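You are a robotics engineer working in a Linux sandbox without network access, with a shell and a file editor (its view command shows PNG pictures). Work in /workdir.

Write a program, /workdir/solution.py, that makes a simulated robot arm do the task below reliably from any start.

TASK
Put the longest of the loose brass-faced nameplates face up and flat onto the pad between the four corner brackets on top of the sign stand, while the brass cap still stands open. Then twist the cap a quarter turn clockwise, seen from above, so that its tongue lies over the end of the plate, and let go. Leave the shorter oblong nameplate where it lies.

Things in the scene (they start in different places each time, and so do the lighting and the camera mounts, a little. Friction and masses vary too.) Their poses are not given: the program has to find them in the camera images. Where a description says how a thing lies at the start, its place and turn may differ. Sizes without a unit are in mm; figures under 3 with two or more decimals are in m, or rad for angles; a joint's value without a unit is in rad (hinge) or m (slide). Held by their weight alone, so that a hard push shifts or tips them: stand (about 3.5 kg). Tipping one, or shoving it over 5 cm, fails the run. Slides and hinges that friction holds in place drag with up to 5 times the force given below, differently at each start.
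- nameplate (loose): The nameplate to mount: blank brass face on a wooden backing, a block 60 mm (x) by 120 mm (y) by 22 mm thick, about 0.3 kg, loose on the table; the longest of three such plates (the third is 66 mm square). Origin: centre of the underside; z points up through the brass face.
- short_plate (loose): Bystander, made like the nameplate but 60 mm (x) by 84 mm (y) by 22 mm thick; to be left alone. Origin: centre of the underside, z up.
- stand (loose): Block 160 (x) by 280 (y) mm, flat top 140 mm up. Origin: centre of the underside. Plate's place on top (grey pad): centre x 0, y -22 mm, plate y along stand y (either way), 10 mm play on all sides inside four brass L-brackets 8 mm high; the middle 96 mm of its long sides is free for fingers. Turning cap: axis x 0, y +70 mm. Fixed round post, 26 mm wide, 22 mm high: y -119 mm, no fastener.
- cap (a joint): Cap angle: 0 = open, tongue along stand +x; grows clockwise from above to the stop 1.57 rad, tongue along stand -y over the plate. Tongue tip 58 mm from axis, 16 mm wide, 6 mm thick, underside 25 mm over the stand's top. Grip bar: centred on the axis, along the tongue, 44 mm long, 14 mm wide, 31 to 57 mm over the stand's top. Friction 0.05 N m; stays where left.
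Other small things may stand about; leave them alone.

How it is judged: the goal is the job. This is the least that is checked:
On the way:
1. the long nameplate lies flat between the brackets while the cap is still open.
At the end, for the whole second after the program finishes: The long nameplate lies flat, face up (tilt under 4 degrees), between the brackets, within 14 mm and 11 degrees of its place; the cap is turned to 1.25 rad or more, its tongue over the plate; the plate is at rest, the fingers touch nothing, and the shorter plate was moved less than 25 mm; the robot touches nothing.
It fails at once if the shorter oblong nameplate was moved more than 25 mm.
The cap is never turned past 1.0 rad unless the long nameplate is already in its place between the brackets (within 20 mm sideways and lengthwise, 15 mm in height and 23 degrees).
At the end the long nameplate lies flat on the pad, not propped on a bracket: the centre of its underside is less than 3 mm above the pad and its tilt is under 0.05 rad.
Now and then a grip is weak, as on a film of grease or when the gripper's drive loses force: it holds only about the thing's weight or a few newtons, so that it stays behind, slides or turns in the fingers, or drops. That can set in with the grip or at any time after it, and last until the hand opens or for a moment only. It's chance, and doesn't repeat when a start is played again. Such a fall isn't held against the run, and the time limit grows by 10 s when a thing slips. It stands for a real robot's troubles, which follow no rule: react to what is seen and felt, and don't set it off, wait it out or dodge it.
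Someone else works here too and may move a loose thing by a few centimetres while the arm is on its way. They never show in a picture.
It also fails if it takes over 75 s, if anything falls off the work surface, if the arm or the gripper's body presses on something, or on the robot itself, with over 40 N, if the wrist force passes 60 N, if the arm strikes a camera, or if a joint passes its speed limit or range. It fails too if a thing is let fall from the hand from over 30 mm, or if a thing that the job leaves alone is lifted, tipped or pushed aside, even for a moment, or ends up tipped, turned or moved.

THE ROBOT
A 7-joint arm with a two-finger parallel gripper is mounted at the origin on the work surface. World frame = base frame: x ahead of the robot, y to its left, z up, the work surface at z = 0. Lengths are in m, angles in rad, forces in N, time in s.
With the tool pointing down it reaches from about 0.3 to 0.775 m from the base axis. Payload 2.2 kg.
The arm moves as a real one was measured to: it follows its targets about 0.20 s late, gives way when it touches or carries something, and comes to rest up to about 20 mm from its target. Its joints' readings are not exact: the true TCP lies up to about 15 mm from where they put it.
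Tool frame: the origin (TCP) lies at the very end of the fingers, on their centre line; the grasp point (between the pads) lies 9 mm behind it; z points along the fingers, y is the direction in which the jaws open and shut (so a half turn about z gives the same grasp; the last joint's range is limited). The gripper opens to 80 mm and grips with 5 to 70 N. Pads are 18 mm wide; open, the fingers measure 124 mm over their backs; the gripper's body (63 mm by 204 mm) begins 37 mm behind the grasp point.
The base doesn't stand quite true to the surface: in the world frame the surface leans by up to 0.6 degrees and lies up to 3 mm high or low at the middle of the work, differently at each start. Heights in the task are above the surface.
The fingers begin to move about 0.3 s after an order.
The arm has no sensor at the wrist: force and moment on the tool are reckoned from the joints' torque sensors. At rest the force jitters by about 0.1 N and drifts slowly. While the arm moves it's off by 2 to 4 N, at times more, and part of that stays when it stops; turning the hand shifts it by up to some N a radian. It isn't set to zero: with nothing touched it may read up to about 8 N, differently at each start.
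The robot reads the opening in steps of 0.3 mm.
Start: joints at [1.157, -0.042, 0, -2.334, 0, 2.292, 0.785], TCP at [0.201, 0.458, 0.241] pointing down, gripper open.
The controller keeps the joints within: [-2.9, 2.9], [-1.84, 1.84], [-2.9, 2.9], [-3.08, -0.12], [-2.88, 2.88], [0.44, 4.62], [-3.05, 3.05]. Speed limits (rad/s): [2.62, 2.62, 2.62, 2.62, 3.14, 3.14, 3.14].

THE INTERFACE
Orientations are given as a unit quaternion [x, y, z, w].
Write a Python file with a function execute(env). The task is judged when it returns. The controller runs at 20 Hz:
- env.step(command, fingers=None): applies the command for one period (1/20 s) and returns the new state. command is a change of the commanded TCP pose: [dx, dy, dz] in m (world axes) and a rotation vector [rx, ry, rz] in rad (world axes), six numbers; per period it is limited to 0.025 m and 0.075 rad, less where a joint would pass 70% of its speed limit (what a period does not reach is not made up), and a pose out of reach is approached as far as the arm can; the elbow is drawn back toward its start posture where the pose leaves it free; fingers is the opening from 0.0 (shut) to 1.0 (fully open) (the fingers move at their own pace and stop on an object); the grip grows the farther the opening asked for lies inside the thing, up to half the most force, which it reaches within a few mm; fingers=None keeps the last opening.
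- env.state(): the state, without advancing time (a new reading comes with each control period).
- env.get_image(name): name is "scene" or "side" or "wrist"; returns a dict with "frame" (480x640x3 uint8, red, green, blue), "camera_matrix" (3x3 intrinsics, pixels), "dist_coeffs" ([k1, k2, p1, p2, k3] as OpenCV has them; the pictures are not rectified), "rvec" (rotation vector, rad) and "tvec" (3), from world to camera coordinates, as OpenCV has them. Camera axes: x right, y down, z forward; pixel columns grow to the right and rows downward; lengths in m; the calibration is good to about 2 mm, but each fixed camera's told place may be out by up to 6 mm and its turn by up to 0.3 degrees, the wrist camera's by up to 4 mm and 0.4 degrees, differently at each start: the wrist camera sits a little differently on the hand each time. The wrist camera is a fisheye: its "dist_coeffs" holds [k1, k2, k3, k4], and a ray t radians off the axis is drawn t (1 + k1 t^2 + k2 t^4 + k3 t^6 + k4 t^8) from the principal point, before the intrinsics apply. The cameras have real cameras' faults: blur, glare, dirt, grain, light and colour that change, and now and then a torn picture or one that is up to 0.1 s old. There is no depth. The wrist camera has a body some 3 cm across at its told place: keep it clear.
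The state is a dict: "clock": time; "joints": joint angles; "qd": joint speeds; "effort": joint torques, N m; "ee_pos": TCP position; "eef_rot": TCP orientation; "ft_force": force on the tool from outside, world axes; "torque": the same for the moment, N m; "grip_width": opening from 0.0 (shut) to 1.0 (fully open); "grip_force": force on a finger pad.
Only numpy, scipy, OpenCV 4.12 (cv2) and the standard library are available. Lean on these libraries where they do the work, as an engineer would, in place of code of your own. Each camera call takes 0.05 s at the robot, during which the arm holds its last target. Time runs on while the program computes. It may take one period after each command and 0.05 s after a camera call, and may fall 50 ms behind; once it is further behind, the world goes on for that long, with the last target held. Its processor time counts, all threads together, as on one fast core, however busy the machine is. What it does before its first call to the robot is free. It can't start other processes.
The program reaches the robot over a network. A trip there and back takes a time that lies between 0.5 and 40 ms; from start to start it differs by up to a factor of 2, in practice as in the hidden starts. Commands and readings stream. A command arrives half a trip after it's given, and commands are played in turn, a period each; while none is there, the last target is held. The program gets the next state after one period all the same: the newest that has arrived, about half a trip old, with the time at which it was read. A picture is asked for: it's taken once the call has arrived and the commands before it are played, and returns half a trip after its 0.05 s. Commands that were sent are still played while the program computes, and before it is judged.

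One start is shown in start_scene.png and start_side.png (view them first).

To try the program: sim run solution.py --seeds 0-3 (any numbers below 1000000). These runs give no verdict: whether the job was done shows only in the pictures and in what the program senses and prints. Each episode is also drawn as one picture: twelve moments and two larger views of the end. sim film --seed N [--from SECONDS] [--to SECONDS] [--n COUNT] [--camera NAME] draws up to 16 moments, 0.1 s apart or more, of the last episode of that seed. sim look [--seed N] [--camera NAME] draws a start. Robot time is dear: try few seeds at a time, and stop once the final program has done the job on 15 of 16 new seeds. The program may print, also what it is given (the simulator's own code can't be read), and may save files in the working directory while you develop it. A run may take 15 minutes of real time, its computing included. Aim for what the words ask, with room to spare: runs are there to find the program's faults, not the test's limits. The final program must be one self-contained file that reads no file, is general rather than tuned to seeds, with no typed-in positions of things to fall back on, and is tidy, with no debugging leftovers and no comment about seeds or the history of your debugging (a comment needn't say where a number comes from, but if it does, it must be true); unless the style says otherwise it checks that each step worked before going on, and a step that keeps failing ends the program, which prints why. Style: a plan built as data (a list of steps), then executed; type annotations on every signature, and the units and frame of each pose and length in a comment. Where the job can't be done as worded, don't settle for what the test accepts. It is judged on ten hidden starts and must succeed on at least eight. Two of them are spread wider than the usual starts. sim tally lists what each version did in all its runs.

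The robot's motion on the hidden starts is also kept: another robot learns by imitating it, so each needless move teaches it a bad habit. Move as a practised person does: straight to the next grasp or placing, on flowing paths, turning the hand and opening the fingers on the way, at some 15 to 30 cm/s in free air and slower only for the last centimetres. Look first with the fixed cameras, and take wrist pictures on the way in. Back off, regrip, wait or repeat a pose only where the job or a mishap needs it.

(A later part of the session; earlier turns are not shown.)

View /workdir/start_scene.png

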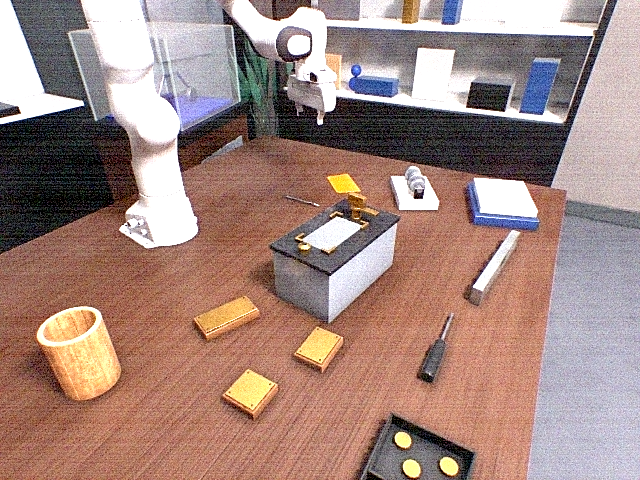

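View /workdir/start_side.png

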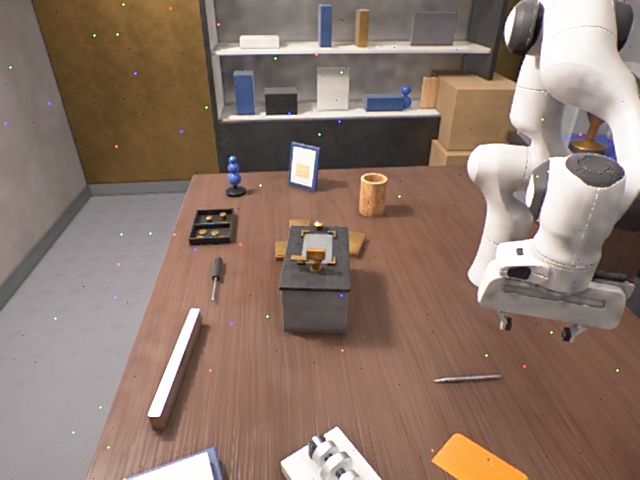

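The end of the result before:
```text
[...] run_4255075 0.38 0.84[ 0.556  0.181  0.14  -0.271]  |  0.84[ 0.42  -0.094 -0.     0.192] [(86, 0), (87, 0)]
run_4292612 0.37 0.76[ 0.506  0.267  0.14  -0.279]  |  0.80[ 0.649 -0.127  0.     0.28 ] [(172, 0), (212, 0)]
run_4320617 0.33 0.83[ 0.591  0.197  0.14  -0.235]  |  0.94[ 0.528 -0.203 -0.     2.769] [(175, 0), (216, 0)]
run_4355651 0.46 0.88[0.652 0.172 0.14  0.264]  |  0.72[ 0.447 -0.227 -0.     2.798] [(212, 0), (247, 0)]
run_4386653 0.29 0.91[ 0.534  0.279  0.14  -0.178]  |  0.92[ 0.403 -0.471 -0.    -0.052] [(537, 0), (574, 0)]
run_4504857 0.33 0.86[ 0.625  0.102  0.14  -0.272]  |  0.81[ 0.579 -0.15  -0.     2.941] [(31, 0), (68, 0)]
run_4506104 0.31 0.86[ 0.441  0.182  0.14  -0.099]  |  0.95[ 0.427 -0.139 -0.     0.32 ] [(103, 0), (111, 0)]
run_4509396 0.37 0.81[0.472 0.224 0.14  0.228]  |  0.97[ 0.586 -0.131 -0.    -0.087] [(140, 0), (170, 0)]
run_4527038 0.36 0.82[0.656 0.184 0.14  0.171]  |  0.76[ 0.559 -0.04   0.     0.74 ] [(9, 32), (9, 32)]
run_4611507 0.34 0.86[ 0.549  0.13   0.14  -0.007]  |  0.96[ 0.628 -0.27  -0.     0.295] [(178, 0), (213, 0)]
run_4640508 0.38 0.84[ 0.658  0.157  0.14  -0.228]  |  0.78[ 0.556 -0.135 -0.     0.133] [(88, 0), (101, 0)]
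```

```bash
cd /workdir; python3 dev/show.py 4640508 4.4 8.3 2 | cut -c1-200
```

```text
4.44 grip the pla [ 564.7 -152.9   11.9    0.2    1.2   96.6] v=0.02 e[2.7 1.0 1.9 0.2] b[-9.3  5.9 -0.5] F[1.2 5.1 3.5] Mz=0.91 w=80.1 g=0
4.54 grip the pla [ 564.4 -153.7   10.6    0.4    1.2   96.7] v=0.01 e[2.4 0.1 2.4 0.1] b[-9.3  5.9 -0.5] F[1.1 5.2 3.9] Mz=0.93 w=76.6 g=0
4.64 grip the pla [ 564.3 -154.3   10.0    0.4    1.1   96.9] v=0.01 e[ 2.3 -0.5  2.5  0.2] b[-9.3  5.9 -0.5] F[0.4 6.0 3.3] Mz=0.97 w=67.6 g=0
4.74 grip the pla [ 564.2 -154.7    9.5    0.4    1.1   97.0] v=0.01 e[ 2.2 -1.0  2.2  0.4] b[-9.3  5.9 -0.5] F[-1.4  6.2  6.3] Mz=0.88 w=59.4 g=35
4.74 set the plate down
4.84 set the plat [ 564.8 -154.8    9.4    0.4    1.1   97.1] v=0.01 e[ 2.4 -1.3  1.9  0.5] b[-8.6  5.5  0.1] F[-1.7  6.2  7.4] Mz=0.92 w=59.4 g=35
4.94 set the plat [ 565.4 -154.9    9.4    0.4    1.1   97.1] v=0.01 e[ 3.0 -1.4  1.9  0.5] b[-7.5  5.0  0.7] F[-0.8  6.3  5.6] Mz=1.02 w=59.4 g=34
5.04 set the plat [ 565.6 -155.0    9.3    0.3    1.1   97.0] v=0.00 e[ 3.4 -1.5  1.5  0.5] b[-6.6  4.6  0.9] F[-0.3  6.1  4.4] Mz=1.01 w=59.4 g=34
5.14 set the plat [ 565.9 -155.0    9.8    0.2    1.1   96.9] v=0.01 e[ 3.6 -1.5 -0.1  0.4] b[-5.8  4.3  0.6] F[-0.1  5.8  1.7] Mz=0.98 w=59.4 g=34
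5.24 set the plat [ 567.4 -154.9   12.6   -0.0    1.0   96.7] v=0.04 e[ 4.1 -2.0 -3.8  0.3] b[-4.7  3.6 -0.9] F[-0.1  5.9 -0.3] Mz=1.02 w=59.4 g=34
5.34 set the plat [ 571.1 -153.2   22.5   -0.2    0.7   96.4] v=0.13 e[ 6.4 -3.8 -8.1  0.1] b[-2.8  2.4 -3.8] F[0.5 6.1 0.7] Mz=1.08 w=58.9 g=34
5.39 find the plate
5.44 find the pla [ 576.3 -149.2   41.4   -0.2    0.4   96.0] v=0.22 e[  9.0  -5.6 -10.7   0.0] b[-0.1  0.6 -6.9] F[1.6 5.3 2.6] Mz=1.10 w=51.1 g=0
5.54 find the pla [ 581.9 -141.4   66.7   -0.1    0.1   95.4] v=0.28 e[12.0 -7.4 -7.3 -0.1] b[-0.1  0.6 -6.9] F[0.3 4.9 3.2] Mz=0.72 w=50.1 g=0
5.64 find the pla [ 584.6 -132.4   88.3    0.1   -0.4   95.2] v=0.21 e[13.5 -4.9  0.2 -0.0] b[-0.1  0.6 -6.9] F[1.0 7.1 6.3] Mz=0.96 w=50.1 g=0
5.74 find the pla [ 583.1 -127.5   98.6    0.3   -0.5   95.1] v=0.09 e[11.9 -0.9  4.8  0.1] b[-0.1  0.6 -6.9] F[0.5 6.1 4.2] Mz=0.86 w=50.4 g=0
5.84 find the pla [ 579.9 -126.6   99.6    0.2   -0.4   95.0] v=0.04 e[8.9 1.6 7.9 0.1] b[-0.1  0.6 -6.9] F[1.2 6.0 3.0] Mz=1.06 w=57.6 g=0
5.94 find the pla [ 576.8 -126.4   97.2    0.2    0.0   95.0] v=0.04 e[5.6 1.9 6.3 0.0] b[-0.1  0.6 -6.9] F[2.5 6.8 3.8] Mz=1.29 w=67.3 g=0
6.04 find the pla [ 575.0 -126.1   95.7    0.2    0.3   95.0] v=0.02 e[3.0 2.2 4.2 0.0] b[-0.1  0.6 -6.9] F[2.5 6.2 3.3] Mz=1.17 w=76.8 g=0
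6.04    plate q=0.97[ 575.0 -153.6   -2.1   -3.5   -1.1    7.1]
6.04    rival q=0.45[ 575.6 -155.1   -2.9   -1.8   -1.8    7.2]
6.04    rival q=0.60[ 575.5 -152.0   -3.4   -0.1   -2.4    7.3]
6.04 reach for the plate
6.22 reach for th [ 574.5 -126.1   95.0    0.2    0.4   95.0] v=0.00 e[1.9 2.4 3.1 0.0] b[ 0.5  1.3 -6.0] F[1.5 6.4 3.5] Mz=1.13 w=79.8 g=0
6.33 reach for th [ 574.3 -126.6   94.9    0.2    0.4   95.0] v=0.01 e[1.8 2.2 2.9 0.0] b[ 1.1  2.1 -5.0] F[1.9 6.5 3.9] Mz=1.11 w=80.1 g=0
6.42 reach for th [ 573.5 -129.2   94.5    0.2    0.5   94.9] v=0.04 e[ 1.3  3.2  3.0 -0.1] b[ 1.3  2.9 -4.4] F[1.3 7.7 3.8] Mz=1.27 w=80.1 g=0
6.47    plate q=0.97[ 574.9 -153.3   -2.0   -3.5   -0.8    7.1]
6.47    rival q=0.50[ 575.2 -154.7   -2.7   -2.3   -0.8    7.3]
6.47    rival q=0.60[ 573.5 -153.5    0.4   -4.7    3.0    6.8]
6.61 reach for th [ 569.0 -140.6   87.4    0.3    0.8   95.0] v=0.09 e[-0.5  4.3  4.1 -0.6] b[ 0.8  4.2 -3.4] F[1.7 6.3 5.4] Mz=1.13 w=80.1 g=0
6.71 reach for th [ 566.0 -147.4   78.3    0.4    1.0   95.3] v=0.11 e[-6.7  3.1  5.8 -1.3] b[-2.0  5.4 -1.2] F[0.9 5.5 3.6] Mz=1.01 w=80.1 g=0
6.81 reach for th [ 564.8 -151.1   68.3    0.3    1.0   95.7] v=0.11 e[-9.6  1.2  4.7 -1.4] b[-5.1  5.3 -0.1] F[2.5 5.4 5.0] Mz=1.15 w=80.1 g=0
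6.86    plate q=0.97[ 574.1 -151.5    0.6   -3.1    0.8    6.9]
6.99 reach for th [ 567.3 -152.0   46.5    0.3    1.2   96.5] v=0.12 e[-9.7 -0.0  3.1 -1.1] b[-7.3  5.0  0.1] F[1.3 5.9 2.8] Mz=1.08 w=80.1 g=0
7.09 reach for th [ 569.8 -151.3   40.0    0.3    1.3   96.7] v=0.06 e[-6.3  1.1  1.2 -0.5] b[-9.1  5.6  0.5] F[0.9 5.2 3.1] Mz=0.88 w=80.1 g=0
7.19 reach for th [ 572.6 -150.6   38.4    0.3    1.2   97.0] v=0.03 e[-3.6  1.5 -0.9 -0.2] b[-9.7  6.1 -0.0] F[1.5 6.3 2.5] Mz=1.10 w=80.1 g=0
7.24    plate q=0.82[ 573.4 -150.5    0.2   -1.3    1.5    7.1]
7.38 reach for th [ 576.1 -150.4   37.9    0.3    1.0   97.2] v=0.02 e[-0.5  1.5 -0.9  0.1] b[-9.1  6.5 -0.4] F[0.7 6.4 5.4] Mz=1.01 w=80.1 g=0
7.47 reach for th [ 575.8 -150.8   34.0    0.3    1.1   97.2] v=0.04 e[1.7 0.7 1.5 0.3] b[-8.3  6.7  0.5] F[1.5 6.5 5.1] Mz=1.17 w=80.1 g=0
7.58 reach for th [ 575.0 -151.1   28.7    0.3    1.1   97.2] v=0.06 e[1.1 0.0 2.5 0.3] b[-8.3  6.6  1.4] F[-0.1  5.0  4.0] Mz=0.73 w=80.1 g=0
7.67 reach for th [ 573.8 -151.1   21.1    0.3    1.1   97.2] v=0.08 e[ 0.4 -0.3  1.9  0.3] b[-8.4  6.4  1.7] F[1.9 5.8 4.2] Mz=1.07 w=80.1 g=0
7.78 reach for th [ 573.0 -150.9   13.8    0.3    1.2   97.3] v=0.07 e[-0.6 -0.5  0.8  0.2] b[-8.7  6.3  1.4] F[2.1 5.5 3.6] Mz=1.07 w=80.1 g=0
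7.88 reach for th [ 572.9 -150.7    9.0    0.3    1.3   97.4] v=0.04 e[-1.0 -0.4 -0.2  0.3] b[-9.0  6.2  1.4] F[0.4 5.4 3.8] Mz=0.90 w=80.1 g=0
7.88 grip the plate
7.97 grip the pla [ 574.0 -150.6    8.3    0.3    1.2   97.5] v=0.02 e[-0.6 -0.4 -0.8  0.4] b[-9.0  6.1  1.2] F[0.7 6.0 4.7] Mz=0.97 w=76.6 g=0
8.07 grip the pla [ 575.0 -150.6    8.7    0.3    1.1   97.6] v=0.01 e[ 1.0 -0.3  1.0  0.5] b[-9.0  6.1  1.2] F[0.6 5.8 4.4] Mz=0.94 w=67.6 g=0
8.18 grip the pla [ 575.4 -150.9    8.8    0.3    1.0   97.7] v=0.00 e[ 1.6 -0.4  1.5  0.5] b[-9.0  6.1  1.2] F[-0.1  7.0  5.9] Mz=1.05 w=59.6 g=35
8.18 set the plate down
8.28 set the plat [ 575.4 -150.9    8.7    0.3    1.0   97.7] v=0.00 e[ 1.7 -0.6  1.5  0.6] b[-8.5  6.0  1.6] F[0.2 6.8 6.3] Mz=1.06 w=59.6 g=35
```

```bash
cd /workdir && wc -l solution.py && sed -n 1,420p solution.py
```

```bash
cd /workdir && sed -n 420,860p solution.py
```

```bash
cd /workdir && sed -n '860,$p' solution.py; cat dev/wrap.py; sim tally
```

```text
1210 solution.py
"""Mount the long nameplate on the sign stand and lock it with the turning cap.

Lengths are in m, angles in rad, forces in N, times in s. A Frame is a 4x4 matrix that
takes a thing's own coordinates to world coordinates, unless its comment names another
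parent. A Pose is [x, y, z, tilt about x, tilt about y, yaw] in the world. The hand frame
has its origin at the TCP, x toward the wrist camera, y along the jaws' travel and z up
the fingers.
"""
from __future__ import annotations

from collections import Counter, deque
from itertools import product
from typing import Any, Callable, NamedTuple, Sequence

import cv2
import numpy as np
from scipy.linalg import block_diag
from scipy.ndimage import gaussian_filter1d
from scipy.optimize import least_squares
from scipy.spatial import ConvexHull
from scipy.spatial.transform import Rotation

cv2.setNumThreads(1)

Array = np.ndarray
Frame = np.ndarray
Pose = np.ndarray
Colour = tuple[float, float, float]

# The plate, in its own frame (m).
PLATE_WIDTH, PLATE_LENGTH, PLATE_THICKNESS = 0.060, 0.120, 0.022
SHORT_LENGTH = 0.084  # of the oblong plate that must stay where it is
FACE_INSET = 0.002  # the brass face ends this far inside the wooden backing

# The stand, in a frame at the centre of its top (m).
STAND_HALF = (0.080, 0.140)
STAND_HEIGHT = 0.140
PAD_Y, PAD_HALF = -0.022, (0.038, 0.068)
BRACKET_HALF = (0.040, 0.070)  # inside the brackets, from the pad's centre
POST_HEIGHT = 0.022
CAP_Y = 0.070

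# The cap, in a frame on its axis at the stand's top, x along the tongue (m, rad).
BAR_WIDTH, BAR_LENGTH, BAR_TOP = 0.014, 0.044, 0.057
TONGUE_WIDTH, TONGUE_TIP, TONGUE_TOP = 0.016, 0.058, 0.031
CAP_SHUT = 1.57

# The robot (m, rad, s).
PERIOD = 0.05
MAX_OPENING = 0.080
REACH = (0.27, 0.82)  # things are looked for between these distances from the base axis
WRIST_LIMIT = 2.95  # of the last joint, with some room
WRIST_ZERO = 0.785  # last joint when the hand's x points away from the base

# Weights on red, green and blue that make a surface brighter than its surroundings.
BRASS: Colour = (-0.3, 1.2, -0.9)
LIGHT: Colour = (0.33, 0.34, 0.33)
GREY: Colour = (-1.5, 0.75, 0.75)
GLARE: Colour = (0.15, 0.2, 0.2)  # stands in for any of them where glare washes colour out
ANY: Colour = (0.0, 0.0, 0.0)  # any change of colour counts


class Mishap(Exception):
    """A step did not have its intended effect, though plate and stand are where they were."""


class PlateAstray(Mishap):
    """The plate is not where it was thought to be."""


class StandAstray(Mishap):
    """The stand is not where it was thought to be."""


# ------------------------------------------------------------------------------ geometry

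def frame(x: float = 0.0, y: float = 0.0, z: float = 0.0, yaw: float = 0.0) -> Frame:
    """An upright frame at x, y, z (m) and turned by yaw (rad) in its parent."""
    c, s = np.cos(yaw), np.sin(yaw)
    return np.array([[c, -s, 0, x], [s, c, 0, y], [0, 0, 1, z], [0, 0, 0, 1.0]])


def rigid(position: Array, rotation: Array) -> Frame:
    """The frame with this origin (m) and 3x3 rotation in its parent."""
    result = np.eye(4)
    result[:3, :3], result[:3, 3] = rotation, position
    return result


def to_frame(pose: Pose) -> Frame:
    return rigid(pose[:3], Rotation.from_euler("XYZ", pose[3:]).as_matrix())


def to_pose(placed: Frame, near_yaw: float = 0.0) -> Pose:
    """The pose of a frame, its yaw within half a turn of near_yaw (rad)."""
    pose = np.r_[placed[:3, 3], Rotation.from_matrix(placed[:3, :3]).as_euler("XYZ")]
    pose[5] = near_yaw + wrap(pose[5] - near_yaw)
    return pose


def wrap(angle: float, period: float = 2 * np.pi) -> float:
    return (angle + period / 2) % period - period / 2


def yaw_of(placed: Frame) -> float:
    return float(np.arctan2(placed[1, 0], placed[0, 0]))


def levelled(placed: Frame) -> Frame:
    """The frame with its tilt taken out."""
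    return frame(*placed[:3, 3], yaw_of(placed))


def apply(placed: Frame, points: Array) -> Array:
    """Points (..., 3; m) taken from a frame's own coordinates to its parent's."""
    return points @ placed[:3, :3].T + placed[:3, 3]


def relative(parent: Frame, child: Frame) -> Frame:
    """The child frame in the coordinates of the parent."""
    return np.linalg.solve(parent, child)


def limited(vector: Array, most: float) -> Array:
    return vector * min(1.0, most / (np.linalg.norm(vector) + 1e-12))


def cap_frame(stand: Frame, angle: float) -> Frame:
    """The cap's frame when it is turned clockwise by angle (rad)."""
    return stand @ frame(0, CAP_Y, 0, -angle)


class Box(NamedTuple):
    """A solid between two corners (m) given in the frame `placed`."""
    placed: Frame
    low: Sequence[float]
    high: Sequence[float]

    def hides(self, eye: Array, points: Array) -> Array:
        """Which points (..., 3; m, world) the box hides from the eye (m, world)."""
        inward = np.linalg.inv(self.placed)
        start = apply(inward, eye)
        rays = np.moveaxis(apply(inward, points) - start, -1, 0) + 1e-12
        enter, leave = 0.0, 1.0
        for ray, low, high in zip(rays, self.low - start, self.high - start):
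            enter = np.maximum(enter, np.minimum(low / ray, high / ray))
            leave = np.minimum(leave, np.maximum(low / ray, high / ray))
        return enter < leave


def plate_box(plate: Frame, margin: float = 0.0) -> Box:
    """The plate as a solid, widened by margin (m)."""
    x, y = PLATE_WIDTH / 2 + margin, PLATE_LENGTH / 2 + margin
    return Box(plate, (-x, -y, 0), (x, y, PLATE_THICKNESS))


def stand_box(stand: Frame, height: float = 0.0) -> Box:
    """The stand's block as a solid, up to height (m) over its top."""
    return Box(stand, (-STAND_HALF[0], -STAND_HALF[1], -STAND_HEIGHT), (*STAND_HALF, height))


def cap_boxes(cap: Frame) -> list[Box]:
    """The grip bar and the tongue as solids."""
    x, y = BAR_LENGTH / 2, TONGUE_WIDTH / 2
    return [Box(cap, (-x, -y, 0), (x, y, BAR_TOP)),
            Box(cap, (0, -y, TONGUE_TOP - 0.006), (TONGUE_TIP, y, TONGUE_TOP))]


def gripper_boxes(hand: Frame, opening: float) -> list[Box]:
    """What of the gripper the wrist camera sees, with the jaws `opening` (m) apart."""
    inner = opening / 2 - 0.003
    boxes = [Box(hand, (-0.03, -0.11, 0.044), (0.017, 0.11, 0.075))]
    for depth, low, high in ((0.016, -0.003, 0.02), (0.031, 0.014, 0.05)):
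        boxes += [Box(hand, (-0.013, inner, low), (0.013, inner + depth, high)),
                  Box(hand, (-0.013, -inner - depth, low), (0.013, -inner, high))]
    return boxes


# -------------------------------------------------------------------------------- vision

class Patch(NamedTuple):
    """A level rectangle on a thing, centred on x = 0 of the thing's frame (m)."""
    y: float
    z: float
    half_x: float
    half_y: float
    colour: Colour


class Edge(NamedTuple):
    """A level edge between two x, y ends at height z (m, the thing's frame).

    The surface that `colour` picks out lies to the left, going from start to end.
    """
    start: tuple[float, float]
    end: tuple[float, float]
    z: float
    colour: Colour


class Outline:
    """Groups of edges, cut into short pieces that are each looked for in a picture."""

    def __init__(self, groups: Sequence[Sequence[Edge]], piece: float) -> None:
        points, outward, colours, labels, blends = [], [], [], [], []
        for label, edges in enumerate(groups):
            for edge in edges:
                start, end = np.r_[edge.start, edge.z], np.r_[edge.end, edge.z]
                length = np.linalg.norm(end - start)
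                count = max(1, round(length / piece))
                shares = np.linspace(0.06, 0.94, 5 * count).reshape(count, 5, 1)
                points.append(start + shares * (end - start))
                outward += [np.cross(end - start, (0, 0, 1)) / length] * count
                colours += [edge.colour] * count
                labels += [label] * count
                blends.append(gaussian_filter1d(np.eye(count), 1.2))
        self.points = np.concatenate(points)  # (pieces, 5, 3), m, the thing's frame
        self.outward = np.array(outward)  # unit vectors, the thing's frame
        self.colours = np.array(colours)
        self.labels = np.array(labels)  # the group of each piece
        self.blend = block_diag(*blends)  # averages each piece with its neighbours on the same edge


def border(patch: Patch, colour: Colour) -> list[list[Edge]]:
    """The four sides of a patch, each as a group of its own."""
    x, near, far = patch.half_x, patch.y - patch.half_y, patch.y + patch.half_y
    corners = [(-x, near), (x, near), (x, far), (-x, far)]
    return [[Edge(a, b, patch.z, colour)] for a, b in zip(corners, np.roll(corners, -1, 0))]


def bracket_edges() -> list[Edge]:
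    """The inner and outer top edges of the four L-brackets (m, stand frame)."""
    legs = [((0.046, 0.048), (0.046, 0.076)), ((0.046, 0.076), (0.024, 0.076)),
            ((0.024, 0.070), (0.040, 0.070)), ((0.040, 0.070), (0.040, 0.048))]
    edges = []
    for sx, sy, leg in product((-1, 1), (-1, 1), legs):
        start, end = [(sx * x, PAD_Y + sy * y) for x, y in leg[::sx * sy]]
        edges.append(Edge(start, end, 0.008, BRASS))
    return edges


def cap_edges() -> list[Edge]:
    """The long top edges of the grip bar and the tongue's rim (m, cap frame)."""
    x, bar, tongue = BAR_LENGTH / 2, BAR_WIDTH / 2, TONGUE_WIDTH / 2
    return [Edge((-x, -bar), (x, -bar), BAR_TOP, ANY), Edge((x, bar), (-x, bar), BAR_TOP, ANY),
            Edge((x, -tongue), (TONGUE_TIP, -tongue), TONGUE_TOP, ANY),
            Edge((TONGUE_TIP, -tongue), (TONGUE_TIP, tongue), TONGUE_TOP, ANY),
            Edge((TONGUE_TIP, tongue), (x, tongue), TONGUE_TOP, ANY)]


class Model(NamedTuple):
    """How a thing looks: patches for a rough search, an outline for the exact fit."""
    patches: list[Patch]
    outline: Outline
    brass: Array  # (rows, spots, 3), m, the thing's frame: points on one unbroken brass surface
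    grid: float  # m, cell size of the rough search
    enough: float  # the least quality of a sighting by which it is tracked
    rivals: Sequence[Outline] = ()  # look-alikes, in the thing's frame


# Qualities of a sighting.
SURE = 0.86  # every side of the outline is borne out
GOOD = 0.73  # at most one side is out of sight
LIKELY = 0.55  # worth flying to, for the wrist camera to confirm

FACE = Patch(0, PLATE_THICKNESS, PLATE_WIDTH / 2 - FACE_INSET, PLATE_LENGTH / 2 - FACE_INSET, BRASS)
PAD = Patch(PAD_Y, 0, *PAD_HALF, LIGHT)
TOP = Patch(0, 0, *STAND_HALF, GREY)
SHORTFALL = (PLATE_LENGTH - SHORT_LENGTH) / 2  # m
PLATE = Model(
    patches=[FACE],
    outline=Outline(border(FACE, BRASS), 0.010),
    brass=np.array([[(x, y, PLATE_THICKNESS) for x in np.linspace(-0.016, 0.016, 5)]
                    for y in np.linspace(-0.05, 0.05, 11)]),
    grid=0.0047,
    enough=GOOD,
    rivals=[Outline(border(FACE._replace(y=y, half_y=FACE.half_y - SHORTFALL), BRASS), 0.010)
            for y in (-SHORTFALL, SHORTFALL)])
STAND = Model(
    patches=[PAD, TOP],
    outline=Outline([*border(TOP, ANY), sum(border(PAD, ANY), bracket_edges())], 0.018),
    brass=np.array([[(x, CAP_Y, z) for x in (-0.008, 0, 0.008) for z in (0.036, 0.042, 0.048)]]),
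    grid=0.0065,
    enough=0.65)
CAP = Outline([cap_edges()], 0.008)

# How far a fit may stray from its guess: x, y, z (m), then turns about them (rad), thing's frame.
LEVEL = np.array([0.03, 0.03, 0.0001, 0.002, 0.002, 0.3])  # at a known height
RESTING = np.array([0.03, 0.03, 0.015, 0.02, 0.02, 0.3])  # about level, at an uncertain height
PROPPED = np.array([0.03, 0.03, 0.015, 0.15, 0.1, 0.3])  # may lean on something
HELD = np.array([0.004, 0.03, 0.008, 0.2, 0.01, 0.02])  # between the jaws


class Sighting(NamedTuple):
    placed: Frame
    quality: float  # 0 to 1: how well the picture bears the outline out


class View:
    """One picture, its camera, and the solids that block the camera's sight."""

    def __init__(self, shot: dict[str, Any], fisheye: bool) -> None:
        self.lens = cv2.fisheye if fisheye else cv2
        self.field = 1.3 if fisheye else 0.85  # rad off the axis that the lens draws truly
        self.matrix = np.asarray(shot["camera_matrix"], float)
        self.distortion = np.asarray(shot["dist_coeffs"], float)
        rotation = Rotation.from_rotvec(np.ravel(shot["rvec"])).as_matrix()
        self.from_world = rigid(np.ravel(shot["tvec"]), rotation)
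        self.camera = np.linalg.inv(self.from_world)
        picture = np.array(shot["frame"])
        picture[cv2.inRange(picture, (0, 170, 170), (110, 255, 255)) > 0] = 255  # glare that overflowed to cyan
        self.image = cv2.GaussianBlur(picture.astype(np.float32), (5, 5), 0.8)
        self.blockers: list[Box] = []
        self.tcp: Array | None = None  # m, world, for a wrist picture

    def pixels(self, points: Array) -> Array:
        """Where points (..., 3; m, world) are drawn."""
        local = apply(self.from_world, points).reshape(-1, 1, 3)
        drawn = self.lens.projectPoints(local, np.zeros(3), np.zeros(3), self.matrix, self.distortion)
        return drawn[0].reshape(*points.shape[:-1], 2)

    def shows(self, points: Array, pixels: Array) -> Array:
        """Which points (..., 3; m, world), drawn at these pixels, are in plain sight."""
        local = apply(self.from_world, points)
        height, width = self.image.shape[:2]
        clear = np.arctan2(np.hypot(local[..., 0], local[..., 1]), local[..., 2]) < self.field
        clear &= (pixels > 2).all(-1) & (pixels < (width - 3, height - 3)).all(-1)
        for box in self.blockers:
            clear &= ~box.hides(self.camera[:3, 3], points)
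        return clear

    def colours(self, pixels: Array) -> Array:
        spots = pixels.reshape(len(pixels), -1, 2).astype(np.float32)
        sampled = cv2.remap(self.image, spots, None, cv2.INTER_LINEAR, borderMode=cv2.BORDER_REPLICATE)
        return sampled.reshape(*pixels.shape[:-1], 3)

    def from_above(self, centre: Frame, cells: int, grid: float) -> tuple[Array, Array]:
        """The x-y plane of `centre`, `cells` of `grid` (m) each way: colours and visibility."""
        size = 2 * cells + 1
        to_plane = np.array([[grid, 0, -cells * grid], [0, grid, -cells * grid], [0, 0, 0], [0, 0, 1]])
        to_camera = (self.from_world @ centre @ to_plane)[:3]
        pixels = np.dstack(self.lens.initUndistortRectifyMap(
            self.matrix, self.distortion, np.linalg.inv(to_camera), np.eye(3), (size, size), cv2.CV_32FC1))
        pixels = np.clip(np.nan_to_num(pixels), -1e4, 1e4)
        rows, columns = (np.mgrid[:size, :size] - cells) * grid
        points = apply(centre, np.dstack([columns, rows, np.zeros_like(rows)]))
        return self.colours(pixels), self.shows(points, pixels)

    def edge_strength(self, outline: Outline, placed: Frame, offsets: Array) -> tuple[Array, ...]:
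        """Probe across every piece of an outline at offsets (pixels; pieces x probes).

        Returns the step in colour at each probe, and for each piece its middle pixel, its
        outward direction in the picture and whether it is in sight.
        """
        points = apply(placed, outline.points)
        pixels = self.pixels(points)
        along = pixels[:, -1] - pixels[:, 0]
        normal = along[:, ::-1] * (1, -1) / (np.linalg.norm(along, axis=1, keepdims=True) + 1e-9)
        outside = self.pixels(points[:, 2] + 0.001 * outline.outward @ placed[:3, :3].T)
        normal *= np.sign(((outside - pixels[:, 2]) * normal).sum(1, keepdims=True))
        inner, outer = (
            self.colours(pixels[:, None] + (offsets + shift)[..., None, None] * normal[:, None, None]).mean(2)
            for shift in (-1.0, 1.0))
        seen = self.shows(points, pixels).all(1)
        blend = outline.blend * seen
        step = np.tensordot(blend / (blend.sum(1, keepdims=True) + 1e-6), inner - outer, 1)
        washed_out = np.clip((inner.min(2) - 170) / 40, 0, 1)
        tinted = np.maximum(np.einsum("npc,nc->np", step, outline.colours), washed_out * (step @ GLARE))
        strength = np.where(outline.colours.any(1)[:, None], tinted, 0.7 * np.linalg.norm(step, axis=2))
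        return strength, pixels[:, 2], normal, seen


def search(view: View, model: Model, around: Frame, reach: float, yaws: Array, keep: int) -> list[Frame]:
    """The likeliest frames of a thing within reach (m) of `around`, turned by yaws (rad) from it."""
    grid, height = model.grid, model.patches[0].z
    span = int(reach / grid)
    cells = span + 2 + int(max(np.hypot(p.half_x, abs(p.y) + p.half_y) for p in model.patches) / grid)
    colours, clear = view.from_above(around @ frame(z=height), cells, grid)
    clear = cv2.erode(np.dstack([clear, clear]).astype(np.float32), None)
    layers = [colours @ np.float32([patch.colour, GLARE]).T for patch in model.patches]
    peaks = []
    for yaw in yaws:
        turn = cv2.getRotationMatrix2D((cells, cells), np.degrees(yaw), 1.0)
        mask = cv2.warpAffine(clear, turn, clear.shape[:2])
        score = np.zeros((2 * span + 1,) * 2, np.float32)
        for layer, patch in zip(layers, model.patches):
            turned = cv2.warpAffine(layer, turn, layer.shape[:2])
            y, half_x, half_y = (round(length / grid) for length in (patch.y, patch.half_x, patch.half_y))
            sides = cv2.blur(cv2.Sobel(turned, -1, 1, 0, ksize=1) * mask, (1, half_y))
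            ends = cv2.blur(cv2.Sobel(turned, -1, 0, 1, ksize=1) * mask, (2 * half_x - 1, 1))
            for sign in (-1, 1):
                for slope, column, row in ((sides, sign * half_x, half_y // 2),
                                           (sides, sign * half_x, -half_y // 2), (ends, 0, sign * half_y)):
                    top, left = cells - span + y + row, cells - span + column
                    both = -sign * slope[top:top + len(score), left:left + len(score)]
                    step = np.maximum(np.maximum(both[..., 0], both[..., 1]), 0)
                    score += step / (step + 10)
        for _ in range(keep):
            _, best, _, spot = cv2.minMaxLoc(score)
            peaks.append((best, around @ frame(yaw=yaw) @ frame(*(np.array(spot) - span) * grid)))
            cv2.circle(score, spot, int(0.02 / grid), 0, -1)
    found: list[Frame] = []
    for _, peak in sorted(peaks, key=lambda item: -item[0]):
        if all(np.linalg.norm(peak[:3, 3] - other[:3, 3]) > 0.02 for other in found):
            found.append(peak)
            if len(found) == keep:
                break
    return found


def fit(view: View, outline: Outline, guess: Frame, freedom: Array) -> Sighting:
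    """Pull an outline onto the picture's edges, starting at `guess`."""
    middles = outline.points[:, 2]
    pivot = frame(z=middles[:, 2].mean())
    ticks = np.linspace(-1, 1, 21)
    distance = np.linalg.norm(apply(guess, middles) - view.camera[:3, 3], axis=1)
    scale = view.matrix[0, 0] / distance  # pixels per m

    def moved(change: Array) -> Frame:
        step = change * freedom
```

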